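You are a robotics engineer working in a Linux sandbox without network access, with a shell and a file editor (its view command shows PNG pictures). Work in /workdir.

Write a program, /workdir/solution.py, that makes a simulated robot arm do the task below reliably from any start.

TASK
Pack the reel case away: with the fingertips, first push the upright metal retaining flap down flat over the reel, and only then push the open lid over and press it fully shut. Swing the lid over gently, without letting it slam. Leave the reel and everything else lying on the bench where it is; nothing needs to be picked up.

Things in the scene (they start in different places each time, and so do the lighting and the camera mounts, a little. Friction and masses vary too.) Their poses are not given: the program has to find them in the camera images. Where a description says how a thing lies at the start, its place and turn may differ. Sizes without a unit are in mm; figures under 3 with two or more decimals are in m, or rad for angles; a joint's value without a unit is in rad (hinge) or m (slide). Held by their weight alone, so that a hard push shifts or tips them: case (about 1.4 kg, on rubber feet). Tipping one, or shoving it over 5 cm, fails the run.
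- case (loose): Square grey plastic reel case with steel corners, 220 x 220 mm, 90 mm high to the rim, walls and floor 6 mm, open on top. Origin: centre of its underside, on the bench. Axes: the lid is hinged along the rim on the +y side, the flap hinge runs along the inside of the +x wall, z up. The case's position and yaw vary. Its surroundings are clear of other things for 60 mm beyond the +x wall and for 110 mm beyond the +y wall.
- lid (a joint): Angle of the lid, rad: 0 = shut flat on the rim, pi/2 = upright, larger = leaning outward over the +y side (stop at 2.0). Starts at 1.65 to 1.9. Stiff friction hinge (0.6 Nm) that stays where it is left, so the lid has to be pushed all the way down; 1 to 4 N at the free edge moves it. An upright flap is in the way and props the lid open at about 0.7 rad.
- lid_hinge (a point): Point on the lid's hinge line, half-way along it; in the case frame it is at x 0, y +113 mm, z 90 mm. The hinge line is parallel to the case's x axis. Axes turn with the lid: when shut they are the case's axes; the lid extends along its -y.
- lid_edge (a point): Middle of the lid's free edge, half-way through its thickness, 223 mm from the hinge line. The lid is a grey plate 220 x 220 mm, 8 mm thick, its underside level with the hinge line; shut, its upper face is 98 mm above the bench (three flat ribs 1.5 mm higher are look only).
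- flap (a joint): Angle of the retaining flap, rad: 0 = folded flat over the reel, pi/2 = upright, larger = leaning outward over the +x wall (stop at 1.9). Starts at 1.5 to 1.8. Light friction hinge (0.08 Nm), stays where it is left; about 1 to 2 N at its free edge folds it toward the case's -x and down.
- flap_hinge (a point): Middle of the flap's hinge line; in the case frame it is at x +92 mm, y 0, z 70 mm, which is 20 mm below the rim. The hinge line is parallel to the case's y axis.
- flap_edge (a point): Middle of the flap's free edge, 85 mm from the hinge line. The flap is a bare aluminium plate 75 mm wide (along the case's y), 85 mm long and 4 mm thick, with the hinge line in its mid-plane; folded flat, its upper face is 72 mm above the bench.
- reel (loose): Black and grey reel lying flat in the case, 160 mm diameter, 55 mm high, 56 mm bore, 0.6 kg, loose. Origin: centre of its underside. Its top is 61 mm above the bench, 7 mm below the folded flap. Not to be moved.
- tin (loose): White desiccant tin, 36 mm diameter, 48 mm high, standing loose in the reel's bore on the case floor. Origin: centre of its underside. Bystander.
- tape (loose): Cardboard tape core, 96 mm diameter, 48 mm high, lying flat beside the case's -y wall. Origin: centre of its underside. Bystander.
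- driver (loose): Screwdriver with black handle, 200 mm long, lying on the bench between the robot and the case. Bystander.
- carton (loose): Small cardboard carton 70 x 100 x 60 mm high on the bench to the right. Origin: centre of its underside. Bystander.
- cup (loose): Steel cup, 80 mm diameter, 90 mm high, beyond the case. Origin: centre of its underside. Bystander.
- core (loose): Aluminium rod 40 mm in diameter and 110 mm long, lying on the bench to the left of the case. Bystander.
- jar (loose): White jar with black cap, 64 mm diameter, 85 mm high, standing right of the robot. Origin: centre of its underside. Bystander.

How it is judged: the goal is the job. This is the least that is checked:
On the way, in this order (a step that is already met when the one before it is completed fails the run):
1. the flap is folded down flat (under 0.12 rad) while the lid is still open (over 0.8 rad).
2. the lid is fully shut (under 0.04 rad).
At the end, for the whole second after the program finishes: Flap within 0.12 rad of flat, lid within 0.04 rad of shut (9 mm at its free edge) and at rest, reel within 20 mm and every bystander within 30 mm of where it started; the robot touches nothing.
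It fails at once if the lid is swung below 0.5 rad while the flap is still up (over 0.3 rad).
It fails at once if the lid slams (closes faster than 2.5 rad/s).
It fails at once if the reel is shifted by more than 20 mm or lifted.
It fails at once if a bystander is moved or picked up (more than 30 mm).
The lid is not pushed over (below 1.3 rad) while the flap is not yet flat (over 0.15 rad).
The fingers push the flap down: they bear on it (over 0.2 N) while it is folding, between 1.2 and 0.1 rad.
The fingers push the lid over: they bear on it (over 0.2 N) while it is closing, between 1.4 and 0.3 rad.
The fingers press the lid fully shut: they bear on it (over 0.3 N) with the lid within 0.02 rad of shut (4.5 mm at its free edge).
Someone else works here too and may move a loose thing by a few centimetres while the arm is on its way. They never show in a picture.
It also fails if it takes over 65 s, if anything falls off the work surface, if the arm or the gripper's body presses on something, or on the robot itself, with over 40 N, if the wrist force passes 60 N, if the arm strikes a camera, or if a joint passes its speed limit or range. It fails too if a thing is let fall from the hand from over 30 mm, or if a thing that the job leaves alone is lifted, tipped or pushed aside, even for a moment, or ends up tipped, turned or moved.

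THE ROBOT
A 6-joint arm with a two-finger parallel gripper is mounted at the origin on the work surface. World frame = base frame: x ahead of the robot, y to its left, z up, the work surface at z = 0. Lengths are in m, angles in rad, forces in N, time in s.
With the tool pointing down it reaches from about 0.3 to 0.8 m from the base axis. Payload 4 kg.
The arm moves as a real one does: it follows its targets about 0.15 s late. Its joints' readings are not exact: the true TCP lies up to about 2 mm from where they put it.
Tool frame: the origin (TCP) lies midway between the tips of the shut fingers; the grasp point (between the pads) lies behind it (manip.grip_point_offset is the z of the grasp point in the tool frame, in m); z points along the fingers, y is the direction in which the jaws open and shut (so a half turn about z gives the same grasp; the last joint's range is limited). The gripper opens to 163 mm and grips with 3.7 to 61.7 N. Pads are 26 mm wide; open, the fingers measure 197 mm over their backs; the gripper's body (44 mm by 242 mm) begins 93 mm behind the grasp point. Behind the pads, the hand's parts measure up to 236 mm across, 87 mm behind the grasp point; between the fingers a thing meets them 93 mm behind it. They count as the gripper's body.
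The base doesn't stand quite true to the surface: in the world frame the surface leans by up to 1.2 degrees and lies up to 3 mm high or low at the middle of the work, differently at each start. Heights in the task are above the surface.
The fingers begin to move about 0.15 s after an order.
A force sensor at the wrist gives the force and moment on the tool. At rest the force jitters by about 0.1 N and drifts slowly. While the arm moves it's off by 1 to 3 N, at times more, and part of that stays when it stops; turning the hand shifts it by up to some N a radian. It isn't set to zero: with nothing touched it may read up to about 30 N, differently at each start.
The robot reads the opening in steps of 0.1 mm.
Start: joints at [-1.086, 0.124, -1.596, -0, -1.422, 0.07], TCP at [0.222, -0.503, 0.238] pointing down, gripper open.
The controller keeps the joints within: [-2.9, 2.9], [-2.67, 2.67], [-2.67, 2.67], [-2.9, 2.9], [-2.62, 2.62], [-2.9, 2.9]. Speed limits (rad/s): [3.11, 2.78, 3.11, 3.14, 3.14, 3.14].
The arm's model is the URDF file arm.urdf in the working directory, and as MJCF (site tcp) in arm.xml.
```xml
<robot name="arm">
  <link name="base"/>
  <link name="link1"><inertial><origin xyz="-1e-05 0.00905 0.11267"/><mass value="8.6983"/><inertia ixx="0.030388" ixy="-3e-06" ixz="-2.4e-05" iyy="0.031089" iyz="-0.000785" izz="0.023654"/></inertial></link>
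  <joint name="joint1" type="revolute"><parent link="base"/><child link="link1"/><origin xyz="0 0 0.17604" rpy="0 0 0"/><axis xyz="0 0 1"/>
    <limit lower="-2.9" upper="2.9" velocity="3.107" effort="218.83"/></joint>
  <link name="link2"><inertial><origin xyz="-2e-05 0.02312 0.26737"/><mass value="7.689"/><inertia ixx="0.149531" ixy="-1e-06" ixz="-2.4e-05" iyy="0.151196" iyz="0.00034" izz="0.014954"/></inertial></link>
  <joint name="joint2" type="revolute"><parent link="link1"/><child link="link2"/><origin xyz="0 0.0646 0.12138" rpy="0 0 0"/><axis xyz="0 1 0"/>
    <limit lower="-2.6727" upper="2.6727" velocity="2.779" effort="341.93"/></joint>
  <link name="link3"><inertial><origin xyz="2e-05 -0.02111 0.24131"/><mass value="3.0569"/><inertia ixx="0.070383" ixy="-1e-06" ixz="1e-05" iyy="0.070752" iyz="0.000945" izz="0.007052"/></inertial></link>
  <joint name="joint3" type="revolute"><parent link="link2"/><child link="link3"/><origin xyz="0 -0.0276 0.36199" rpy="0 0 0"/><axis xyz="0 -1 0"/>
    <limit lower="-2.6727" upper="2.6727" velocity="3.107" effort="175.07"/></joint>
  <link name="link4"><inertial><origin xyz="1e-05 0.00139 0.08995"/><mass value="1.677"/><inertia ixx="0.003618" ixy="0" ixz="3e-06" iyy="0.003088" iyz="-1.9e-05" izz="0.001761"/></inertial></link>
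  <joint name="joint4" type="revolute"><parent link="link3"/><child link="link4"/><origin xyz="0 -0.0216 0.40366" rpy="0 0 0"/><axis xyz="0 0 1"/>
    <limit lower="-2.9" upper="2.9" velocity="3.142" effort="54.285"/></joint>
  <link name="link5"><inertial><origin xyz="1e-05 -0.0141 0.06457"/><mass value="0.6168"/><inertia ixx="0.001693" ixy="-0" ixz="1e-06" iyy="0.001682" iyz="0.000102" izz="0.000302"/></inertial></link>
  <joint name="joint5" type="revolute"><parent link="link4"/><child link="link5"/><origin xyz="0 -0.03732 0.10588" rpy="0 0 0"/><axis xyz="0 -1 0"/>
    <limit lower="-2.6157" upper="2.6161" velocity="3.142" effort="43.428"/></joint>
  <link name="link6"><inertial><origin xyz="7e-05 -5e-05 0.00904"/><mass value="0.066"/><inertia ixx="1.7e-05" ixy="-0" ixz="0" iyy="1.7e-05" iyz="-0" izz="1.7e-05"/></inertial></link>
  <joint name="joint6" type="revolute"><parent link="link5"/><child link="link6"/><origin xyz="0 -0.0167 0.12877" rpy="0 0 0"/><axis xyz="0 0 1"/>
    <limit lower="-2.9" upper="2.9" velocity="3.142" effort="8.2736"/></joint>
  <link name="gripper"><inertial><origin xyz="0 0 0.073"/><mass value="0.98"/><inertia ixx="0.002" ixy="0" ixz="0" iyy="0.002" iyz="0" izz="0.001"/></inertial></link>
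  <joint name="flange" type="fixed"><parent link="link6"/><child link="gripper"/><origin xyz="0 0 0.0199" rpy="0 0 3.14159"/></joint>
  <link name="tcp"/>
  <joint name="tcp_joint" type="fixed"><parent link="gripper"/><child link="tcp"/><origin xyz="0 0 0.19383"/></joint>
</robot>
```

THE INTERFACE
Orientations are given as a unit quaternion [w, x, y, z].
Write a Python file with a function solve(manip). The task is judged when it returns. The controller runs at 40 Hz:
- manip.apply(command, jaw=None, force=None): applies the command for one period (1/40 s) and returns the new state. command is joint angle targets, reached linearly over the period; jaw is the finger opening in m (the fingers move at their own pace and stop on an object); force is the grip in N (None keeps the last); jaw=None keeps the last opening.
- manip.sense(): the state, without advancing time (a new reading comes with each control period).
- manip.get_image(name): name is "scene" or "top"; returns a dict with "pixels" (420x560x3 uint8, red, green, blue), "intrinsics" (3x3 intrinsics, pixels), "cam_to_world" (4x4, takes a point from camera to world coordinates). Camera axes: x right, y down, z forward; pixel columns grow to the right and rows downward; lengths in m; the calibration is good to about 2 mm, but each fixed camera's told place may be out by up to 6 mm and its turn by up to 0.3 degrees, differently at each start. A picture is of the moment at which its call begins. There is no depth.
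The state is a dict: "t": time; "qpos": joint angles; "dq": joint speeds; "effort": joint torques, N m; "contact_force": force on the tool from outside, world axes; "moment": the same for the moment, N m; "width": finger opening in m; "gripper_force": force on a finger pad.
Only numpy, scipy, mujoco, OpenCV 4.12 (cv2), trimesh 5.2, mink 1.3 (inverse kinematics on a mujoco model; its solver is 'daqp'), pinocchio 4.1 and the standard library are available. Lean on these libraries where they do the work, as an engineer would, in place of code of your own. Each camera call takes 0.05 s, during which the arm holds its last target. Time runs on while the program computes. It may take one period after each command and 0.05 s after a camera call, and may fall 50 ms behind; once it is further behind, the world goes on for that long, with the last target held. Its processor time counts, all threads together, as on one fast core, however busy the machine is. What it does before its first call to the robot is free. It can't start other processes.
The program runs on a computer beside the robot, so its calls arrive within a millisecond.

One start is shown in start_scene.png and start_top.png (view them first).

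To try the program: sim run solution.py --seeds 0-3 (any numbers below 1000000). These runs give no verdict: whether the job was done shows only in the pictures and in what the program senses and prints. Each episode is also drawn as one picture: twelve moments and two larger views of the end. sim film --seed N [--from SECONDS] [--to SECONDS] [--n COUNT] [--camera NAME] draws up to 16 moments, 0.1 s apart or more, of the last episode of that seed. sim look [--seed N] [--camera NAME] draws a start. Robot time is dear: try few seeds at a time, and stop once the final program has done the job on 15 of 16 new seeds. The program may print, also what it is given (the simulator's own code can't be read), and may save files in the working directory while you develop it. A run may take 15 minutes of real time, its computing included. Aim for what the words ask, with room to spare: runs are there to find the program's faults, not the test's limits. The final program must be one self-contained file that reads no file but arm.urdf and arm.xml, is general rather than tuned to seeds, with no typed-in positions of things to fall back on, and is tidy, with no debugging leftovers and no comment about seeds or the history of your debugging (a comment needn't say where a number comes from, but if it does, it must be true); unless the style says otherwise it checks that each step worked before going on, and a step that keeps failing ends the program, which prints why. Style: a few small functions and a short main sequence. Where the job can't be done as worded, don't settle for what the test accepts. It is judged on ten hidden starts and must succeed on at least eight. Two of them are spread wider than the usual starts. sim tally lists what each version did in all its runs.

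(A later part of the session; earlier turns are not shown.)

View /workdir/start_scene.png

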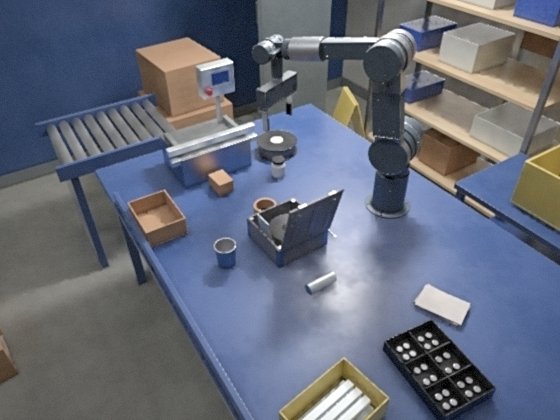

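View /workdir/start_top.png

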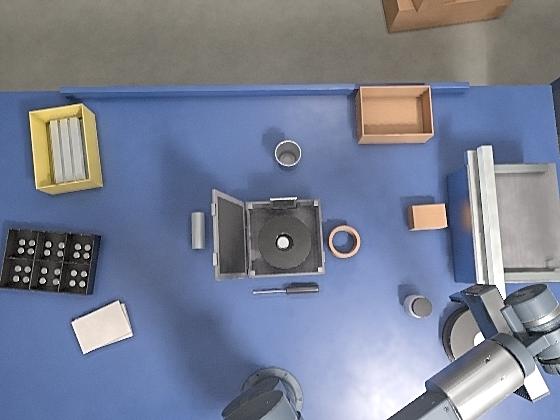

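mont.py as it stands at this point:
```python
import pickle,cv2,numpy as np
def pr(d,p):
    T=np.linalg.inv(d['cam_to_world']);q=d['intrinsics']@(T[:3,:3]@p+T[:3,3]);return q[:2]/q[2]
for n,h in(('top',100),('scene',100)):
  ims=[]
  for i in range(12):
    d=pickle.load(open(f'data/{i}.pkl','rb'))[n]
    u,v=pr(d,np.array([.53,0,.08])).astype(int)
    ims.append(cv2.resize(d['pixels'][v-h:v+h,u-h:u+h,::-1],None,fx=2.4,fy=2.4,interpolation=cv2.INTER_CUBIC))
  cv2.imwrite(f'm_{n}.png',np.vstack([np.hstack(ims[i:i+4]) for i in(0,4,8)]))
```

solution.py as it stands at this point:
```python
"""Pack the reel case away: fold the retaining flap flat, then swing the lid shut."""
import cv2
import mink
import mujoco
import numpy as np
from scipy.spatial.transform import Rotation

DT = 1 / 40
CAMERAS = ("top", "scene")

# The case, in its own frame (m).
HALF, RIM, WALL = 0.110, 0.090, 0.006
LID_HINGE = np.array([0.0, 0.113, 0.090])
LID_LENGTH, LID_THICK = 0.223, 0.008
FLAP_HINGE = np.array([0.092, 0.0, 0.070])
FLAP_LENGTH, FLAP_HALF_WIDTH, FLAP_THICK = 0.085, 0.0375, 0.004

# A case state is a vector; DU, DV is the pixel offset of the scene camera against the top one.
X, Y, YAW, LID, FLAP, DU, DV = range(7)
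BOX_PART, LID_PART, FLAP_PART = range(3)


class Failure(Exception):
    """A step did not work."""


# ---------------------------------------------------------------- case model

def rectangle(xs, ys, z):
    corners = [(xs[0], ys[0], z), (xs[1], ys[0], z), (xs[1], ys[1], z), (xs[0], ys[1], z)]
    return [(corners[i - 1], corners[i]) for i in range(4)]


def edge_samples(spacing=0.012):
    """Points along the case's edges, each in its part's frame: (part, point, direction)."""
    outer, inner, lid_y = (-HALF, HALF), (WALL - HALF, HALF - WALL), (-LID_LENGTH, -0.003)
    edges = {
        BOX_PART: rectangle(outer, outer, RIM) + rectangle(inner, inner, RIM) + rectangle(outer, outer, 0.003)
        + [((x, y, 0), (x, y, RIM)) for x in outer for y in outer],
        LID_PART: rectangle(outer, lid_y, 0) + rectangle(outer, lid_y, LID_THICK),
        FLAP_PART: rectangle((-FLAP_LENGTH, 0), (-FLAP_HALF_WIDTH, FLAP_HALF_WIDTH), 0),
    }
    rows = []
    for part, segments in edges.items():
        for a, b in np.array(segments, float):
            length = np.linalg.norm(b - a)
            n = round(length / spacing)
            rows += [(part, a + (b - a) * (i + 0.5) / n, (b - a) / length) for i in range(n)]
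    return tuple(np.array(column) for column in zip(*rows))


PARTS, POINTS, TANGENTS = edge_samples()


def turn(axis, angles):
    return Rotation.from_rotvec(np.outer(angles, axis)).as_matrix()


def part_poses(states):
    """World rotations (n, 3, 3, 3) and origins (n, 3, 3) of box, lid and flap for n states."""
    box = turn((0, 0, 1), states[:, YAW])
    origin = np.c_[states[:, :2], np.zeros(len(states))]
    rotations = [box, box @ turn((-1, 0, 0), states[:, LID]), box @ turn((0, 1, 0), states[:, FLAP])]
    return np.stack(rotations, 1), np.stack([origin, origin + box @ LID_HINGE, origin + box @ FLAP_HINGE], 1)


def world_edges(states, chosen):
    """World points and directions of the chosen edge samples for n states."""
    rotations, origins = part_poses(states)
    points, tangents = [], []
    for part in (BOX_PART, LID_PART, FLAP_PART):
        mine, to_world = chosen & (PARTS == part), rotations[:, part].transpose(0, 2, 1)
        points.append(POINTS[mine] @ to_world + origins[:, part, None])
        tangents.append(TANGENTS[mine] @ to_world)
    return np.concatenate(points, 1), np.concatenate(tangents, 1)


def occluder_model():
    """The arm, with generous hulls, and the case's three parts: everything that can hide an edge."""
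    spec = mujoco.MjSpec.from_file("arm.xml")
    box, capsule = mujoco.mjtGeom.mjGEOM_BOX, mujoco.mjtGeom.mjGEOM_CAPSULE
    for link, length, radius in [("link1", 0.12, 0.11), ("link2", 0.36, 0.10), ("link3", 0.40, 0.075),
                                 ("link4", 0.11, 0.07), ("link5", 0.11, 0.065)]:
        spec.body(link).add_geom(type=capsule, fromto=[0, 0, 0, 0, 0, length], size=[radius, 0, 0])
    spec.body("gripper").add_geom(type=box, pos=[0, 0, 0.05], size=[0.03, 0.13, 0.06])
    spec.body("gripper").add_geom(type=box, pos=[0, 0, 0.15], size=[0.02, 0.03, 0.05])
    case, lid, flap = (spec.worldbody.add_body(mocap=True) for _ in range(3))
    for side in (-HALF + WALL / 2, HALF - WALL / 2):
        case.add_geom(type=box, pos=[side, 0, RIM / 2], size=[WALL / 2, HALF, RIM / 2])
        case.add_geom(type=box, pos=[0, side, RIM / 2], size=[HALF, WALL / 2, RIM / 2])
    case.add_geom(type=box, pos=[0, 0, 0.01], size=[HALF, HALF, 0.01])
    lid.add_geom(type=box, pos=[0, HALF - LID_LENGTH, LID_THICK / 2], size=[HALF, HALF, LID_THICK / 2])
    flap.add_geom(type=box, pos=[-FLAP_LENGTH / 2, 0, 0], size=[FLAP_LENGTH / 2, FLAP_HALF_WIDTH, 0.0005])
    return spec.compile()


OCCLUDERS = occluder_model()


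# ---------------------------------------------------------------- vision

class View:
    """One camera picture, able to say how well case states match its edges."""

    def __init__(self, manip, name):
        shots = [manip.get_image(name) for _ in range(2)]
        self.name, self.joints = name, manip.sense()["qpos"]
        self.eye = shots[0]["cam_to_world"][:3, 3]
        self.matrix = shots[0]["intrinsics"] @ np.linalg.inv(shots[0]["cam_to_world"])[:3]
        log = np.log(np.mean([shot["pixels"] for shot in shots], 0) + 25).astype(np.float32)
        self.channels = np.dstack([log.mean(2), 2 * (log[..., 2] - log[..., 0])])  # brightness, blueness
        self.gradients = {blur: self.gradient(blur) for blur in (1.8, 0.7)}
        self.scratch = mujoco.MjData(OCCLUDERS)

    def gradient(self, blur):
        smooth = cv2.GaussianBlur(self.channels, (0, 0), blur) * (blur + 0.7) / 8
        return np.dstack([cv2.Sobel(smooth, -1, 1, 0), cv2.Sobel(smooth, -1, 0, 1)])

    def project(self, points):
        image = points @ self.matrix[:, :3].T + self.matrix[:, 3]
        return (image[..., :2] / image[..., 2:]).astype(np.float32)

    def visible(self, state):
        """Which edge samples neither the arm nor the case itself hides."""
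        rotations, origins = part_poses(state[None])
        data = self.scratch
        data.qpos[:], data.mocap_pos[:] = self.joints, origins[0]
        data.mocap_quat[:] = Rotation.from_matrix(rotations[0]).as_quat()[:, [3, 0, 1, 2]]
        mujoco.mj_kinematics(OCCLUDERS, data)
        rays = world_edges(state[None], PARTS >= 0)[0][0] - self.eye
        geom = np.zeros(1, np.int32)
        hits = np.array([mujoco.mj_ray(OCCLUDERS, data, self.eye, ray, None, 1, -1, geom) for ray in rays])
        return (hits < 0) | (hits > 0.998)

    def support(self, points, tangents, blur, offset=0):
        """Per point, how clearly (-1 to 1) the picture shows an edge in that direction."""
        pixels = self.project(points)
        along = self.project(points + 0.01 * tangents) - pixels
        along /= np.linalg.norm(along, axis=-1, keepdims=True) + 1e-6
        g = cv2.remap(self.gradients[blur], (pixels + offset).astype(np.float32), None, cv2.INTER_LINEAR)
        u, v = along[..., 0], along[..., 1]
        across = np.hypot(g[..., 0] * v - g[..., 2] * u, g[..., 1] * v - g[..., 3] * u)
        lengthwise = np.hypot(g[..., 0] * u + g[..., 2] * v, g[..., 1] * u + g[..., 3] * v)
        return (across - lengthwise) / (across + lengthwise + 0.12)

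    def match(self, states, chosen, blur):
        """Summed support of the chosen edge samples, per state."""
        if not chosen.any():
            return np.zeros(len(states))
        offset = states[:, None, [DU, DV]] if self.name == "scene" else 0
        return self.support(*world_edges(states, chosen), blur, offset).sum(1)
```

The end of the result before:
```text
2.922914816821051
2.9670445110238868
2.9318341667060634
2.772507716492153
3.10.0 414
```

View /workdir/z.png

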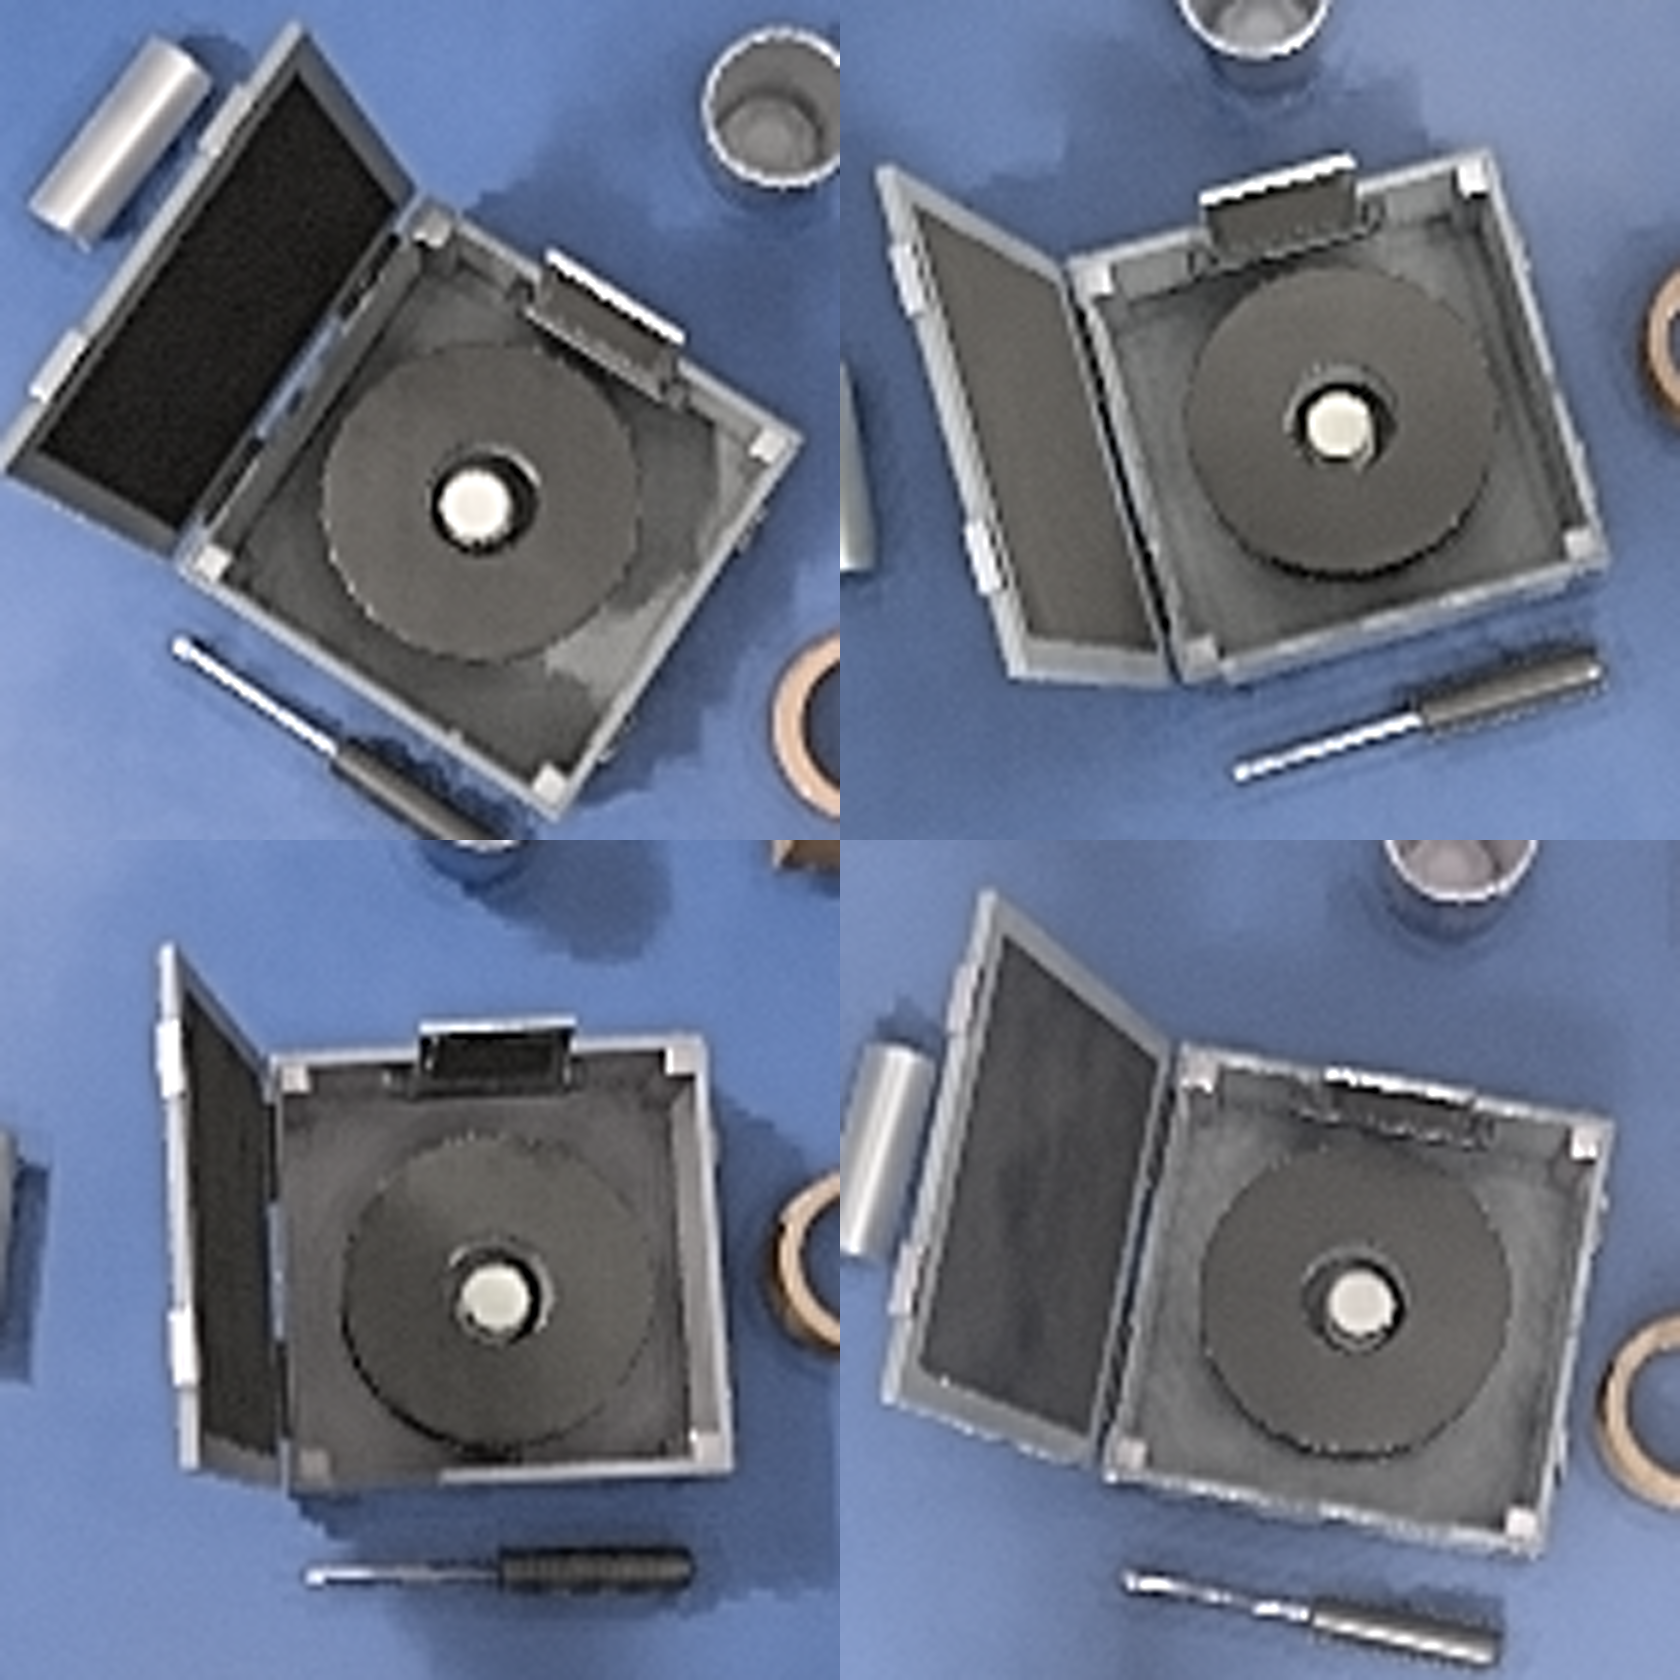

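```bash
cd /workdir; python3 - <<'E'
s=open('solution.py').read()
s=s.replace('''        shots = [manip.get_image(name) for _ in range(2)]
''','''        shot = manip.get_image(name)
''').replace('shots[0]','shot').replace('np.log(np.mean([shot["pixels"] for shot in shots], 0) + 25).astype(np.float32)','np.log(shot["pixels"].astype(np.float32) + 25)')
s=s.replace('''rectangle(outer, lid_y, LID_THICK),''','''rectangle(outer, lid_y, LID_THICK)
        + rectangle((LINER - HALF, HALF - LINER), (lid_y[0] + LINER, lid_y[1] - LINER), -0.001),''')
s=s.replace('''LID_LENGTH, LID_THICK = 0.223, 0.008
''','''LID_LENGTH, LID_THICK = 0.223, 0.008
LINER = 0.012  # inset of the dark liner on the lid's underside
''')
s+='''

def refine(views, state, spread, blur, rounds=7, population=120):
    """Cross-entropy search around a state. Returns the best state and its mean edge support."""
    rng = np.random.default_rng(0)
    masks = [view.visible(state) for view in views]
    covariance = np.diag(np.square(spread))
    for _ in range(rounds):
        states = rng.multivariate_normal(state, covariance, population)
        scores = sum(view.match(states, mask, blur) for view, mask in zip(views, masks))
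        elite = states[np.argsort(-scores)[:population // 8]]
        covariance = 0.3 * covariance + 0.7 * np.cov(elite.T)
        state = elite.mean(0)
    return state, scores.max() / max(1, np.sum(masks))


def square_candidates(view, count=4):
    """Best places and turns (modulo a quarter turn) of a rim-sized square within the arm's reach."""
    cell, n = 0.005, 200
    xs, ys = np.meshgrid(0.05 + cell * np.arange(n), cell * (np.arange(n) - n / 2))
    grid = np.dstack([xs, ys, np.full_like(xs, RIM)])
    found = []
    for yaw in np.radians(np.arange(-45, 45, 5)):
        total = 0
        for axis in turn((0, 0, 1), [yaw, yaw + np.pi / 2])[:, :2, 0]:
            edge_map = view.support(grid, np.r_[axis, 0], 1.8)
            across = np.array([-axis[1], axis[0]])
            for along in np.linspace(-0.1, 0.1, 15):
                for side in (-HALF, HALF):
                    dx, dy = np.round((along * axis + side * across) / cell).astype(int)
                    total = total + np.roll(edge_map, (-dy, -dx), (0, 1))
        total[np.hypot(xs, ys) > 0.85] = -np.inf
        best = np.argmax(total)
        found.append((total.flat[best], xs.flat[best], ys.flat[best], yaw))
    return [candidate[1:] for candidate in sorted(found, reverse=True)[:count]]


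def find_case(views):
    """Search the whole bench for the open case."""
    guesses = [np.array([x, y, yaw + quarter * np.pi / 2, 1.78, 1.65, 0, 0])
               for x, y, yaw in square_candidates(views[0]) for quarter in (-1, 0, 1, 2)]
    spread = [0.006, 0.006, 0.05, 0.1, 0, 2, 2]
    fits = [refine(views, guess, spread, 1.8, rounds=3, population=64) for guess in guesses]
    state = max(fits, key=lambda fit: fit[1])[0]
    print(np.round([f[1] for f in fits],2))
    state, _ = refine(views, state, spread, 1.8)
    return refine(views, state, [0.003, 0.003, 0.02, 0.03, 0, 1, 1], 0.7)
'''
open('solution.py','w').write(s)
E
cat > off.py <<'E'
import pickle,cv2,numpy as np,time,sys
import solution as S
cv2.setNumThreads(1)
class M:
    def __init__(s,d): s.d=d
    def get_image(s,n): return s.d[n]
    def sense(s): return s.d['s']
def draw(v,d,st,h=75,k=3.2):
    P=S.world_edges(st[None],S.PARTS>=0)[0][0]; m=v.visible(st)
    px=v.project(P)+(st[5:7] if v.name=='scene' else 0)
    c=((px.max(0)+px.min(0))/2).astype(int)
    im=cv2.resize(cv2.getRectSubPix(np.ascontiguousarray(d[v.name]['pixels'][...,::-1]),(2*h+1,2*h+1),tuple(map(float,c)))[:-1,:-1],None,fx=k,fy=k,interpolation=cv2.INTER_CUBIC)
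    for p,part in zip(px[m],S.PARTS[m]): cv2.circle(im,tuple(np.round((p-c+h+.5)*k-.5).astype(int)),1,[(0,0,255),(0,255,0),(0,255,255)][part],-1)
    return im
def grid(ims,name,w=4):
    ims=ims+[ims[0]*0]*(-len(ims)%w)
    cv2.imwrite(name,np.vstack([np.hstack(ims[i:i+w]) for i in range(0,len(ims),w)]))
if __name__=='__main__':
  o={'top':[],'scene':[]}
  for i in range(12):
    d=pickle.load(open(f'data/{i}.pkl','rb'));t=time.process_time()
    vs=[S.View(M(d),n) for n in S.CAMERAS]
    st,sc=S.find_case(vs); print(i,st.round(3),round(sc,2),round(time.process_time()-t,2))
    for v in vs:o[v.name].append(draw(v,d,st))
  for n in o: grid(o[n],f'm_{n}.png')
E
OMP_NUM_THREADS=1 OPENBLAS_NUM_THREADS=1 python3 off.py
```

View /workdir/m_top.png

View /workdir/m_scene.png

```text
[0.25 0.45 0.23 0.26 0.23 0.44 0.22 0.25 0.27 0.38 0.2  0.23 0.26 0.41
 0.23 0.23]
0 [ 0.462 -0.017 -0.59   1.763  1.65   3.604 -3.217] 0.46 0.82
[0.25 0.4  0.23 0.25 0.24 0.41 0.24 0.22 0.25 0.4  0.23 0.22 0.22 0.39
 0.24 0.21]
1 [ 0.549 -0.139  0.075  1.725  1.65  -0.495  0.389] 0.41 0.8
[0.28 0.41 0.26 0.27 0.26 0.41 0.25 0.26 0.24 0.39 0.24 0.24 0.24 0.39
 0.23 0.25]
2 [ 0.427 -0.195 -0.501  1.76   1.65   3.013  2.811] 0.44 0.96
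[0.27 0.42 0.3  0.3  0.25 0.43 0.28 0.29 0.26 0.4  0.29 0.28 0.19 0.18
 0.11 0.1 ]
3 [ 0.535 -0.069 -0.512  1.767  1.65  -0.083  0.708] 0.43 0.97
[0.31 0.42 0.31 0.24 0.32 0.43 0.31 0.25 0.27 0.39 0.31 0.23 0.3  0.4
 0.3  0.23]
4 [ 0.528  0.05   0.488  1.636  1.65  -3.633  0.505] 0.43 0.98
[0.27 0.42 0.32 0.29 0.28 0.42 0.32 0.28 0.28 0.42 0.32 0.27 0.17 0.16
 0.17 0.17]
5 [ 0.602  0.116 -0.34   1.699  1.65   1.554 -1.672] 0.43 1.01
[0.24 0.4  0.25 0.22 0.24 0.4  0.26 0.25 0.3  0.39 0.27 0.22 0.14 0.2
 0.1  0.13]
6 [ 0.47   0.009 -0.275  1.828  1.65  -1.312 -0.632] 0.42 0.96
[0.27 0.36 0.24 0.25 0.24 0.35 0.22 0.21 0.23 0.36 0.24 0.24 0.17 0.08
 0.11 0.12]
7 [ 0.577 -0.104 -0.17   1.895  1.65  -3.084  2.132] 0.39 1.03
[0.24 0.41 0.26 0.22 0.24 0.4  0.25 0.24 0.22 0.38 0.23 0.21 0.2  0.35
 0.25 0.22]
8 [ 0.612  0.012  0.305  1.767  1.65  -0.972  1.851] 0.43 0.93
[0.25 0.39 0.29 0.23 0.24 0.38 0.28 0.23 0.22 0.39 0.28 0.22 0.23 0.35
 0.26 0.23]
9 [ 0.606 -0.127  0.299  1.65   1.65  -0.477 -0.109] 0.36 1.0
[0.29 0.43 0.27 0.22 0.25 0.43 0.25 0.23 0.28 0.43 0.27 0.25 0.19 0.06
 0.1  0.13]
10 [ 0.462 -0.138 -0.428  1.68   1.65  -0.471  1.044] 0.42 0.96
[0.27 0.43 0.32 0.31 0.23 0.44 0.3  0.3  0.26 0.43 0.27 0.24 0.25 0.4
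 0.33 0.26]
11 [ 0.434 -0.044 -0.562  1.799  1.65  -2.186  2.094] 0.44 0.84
```

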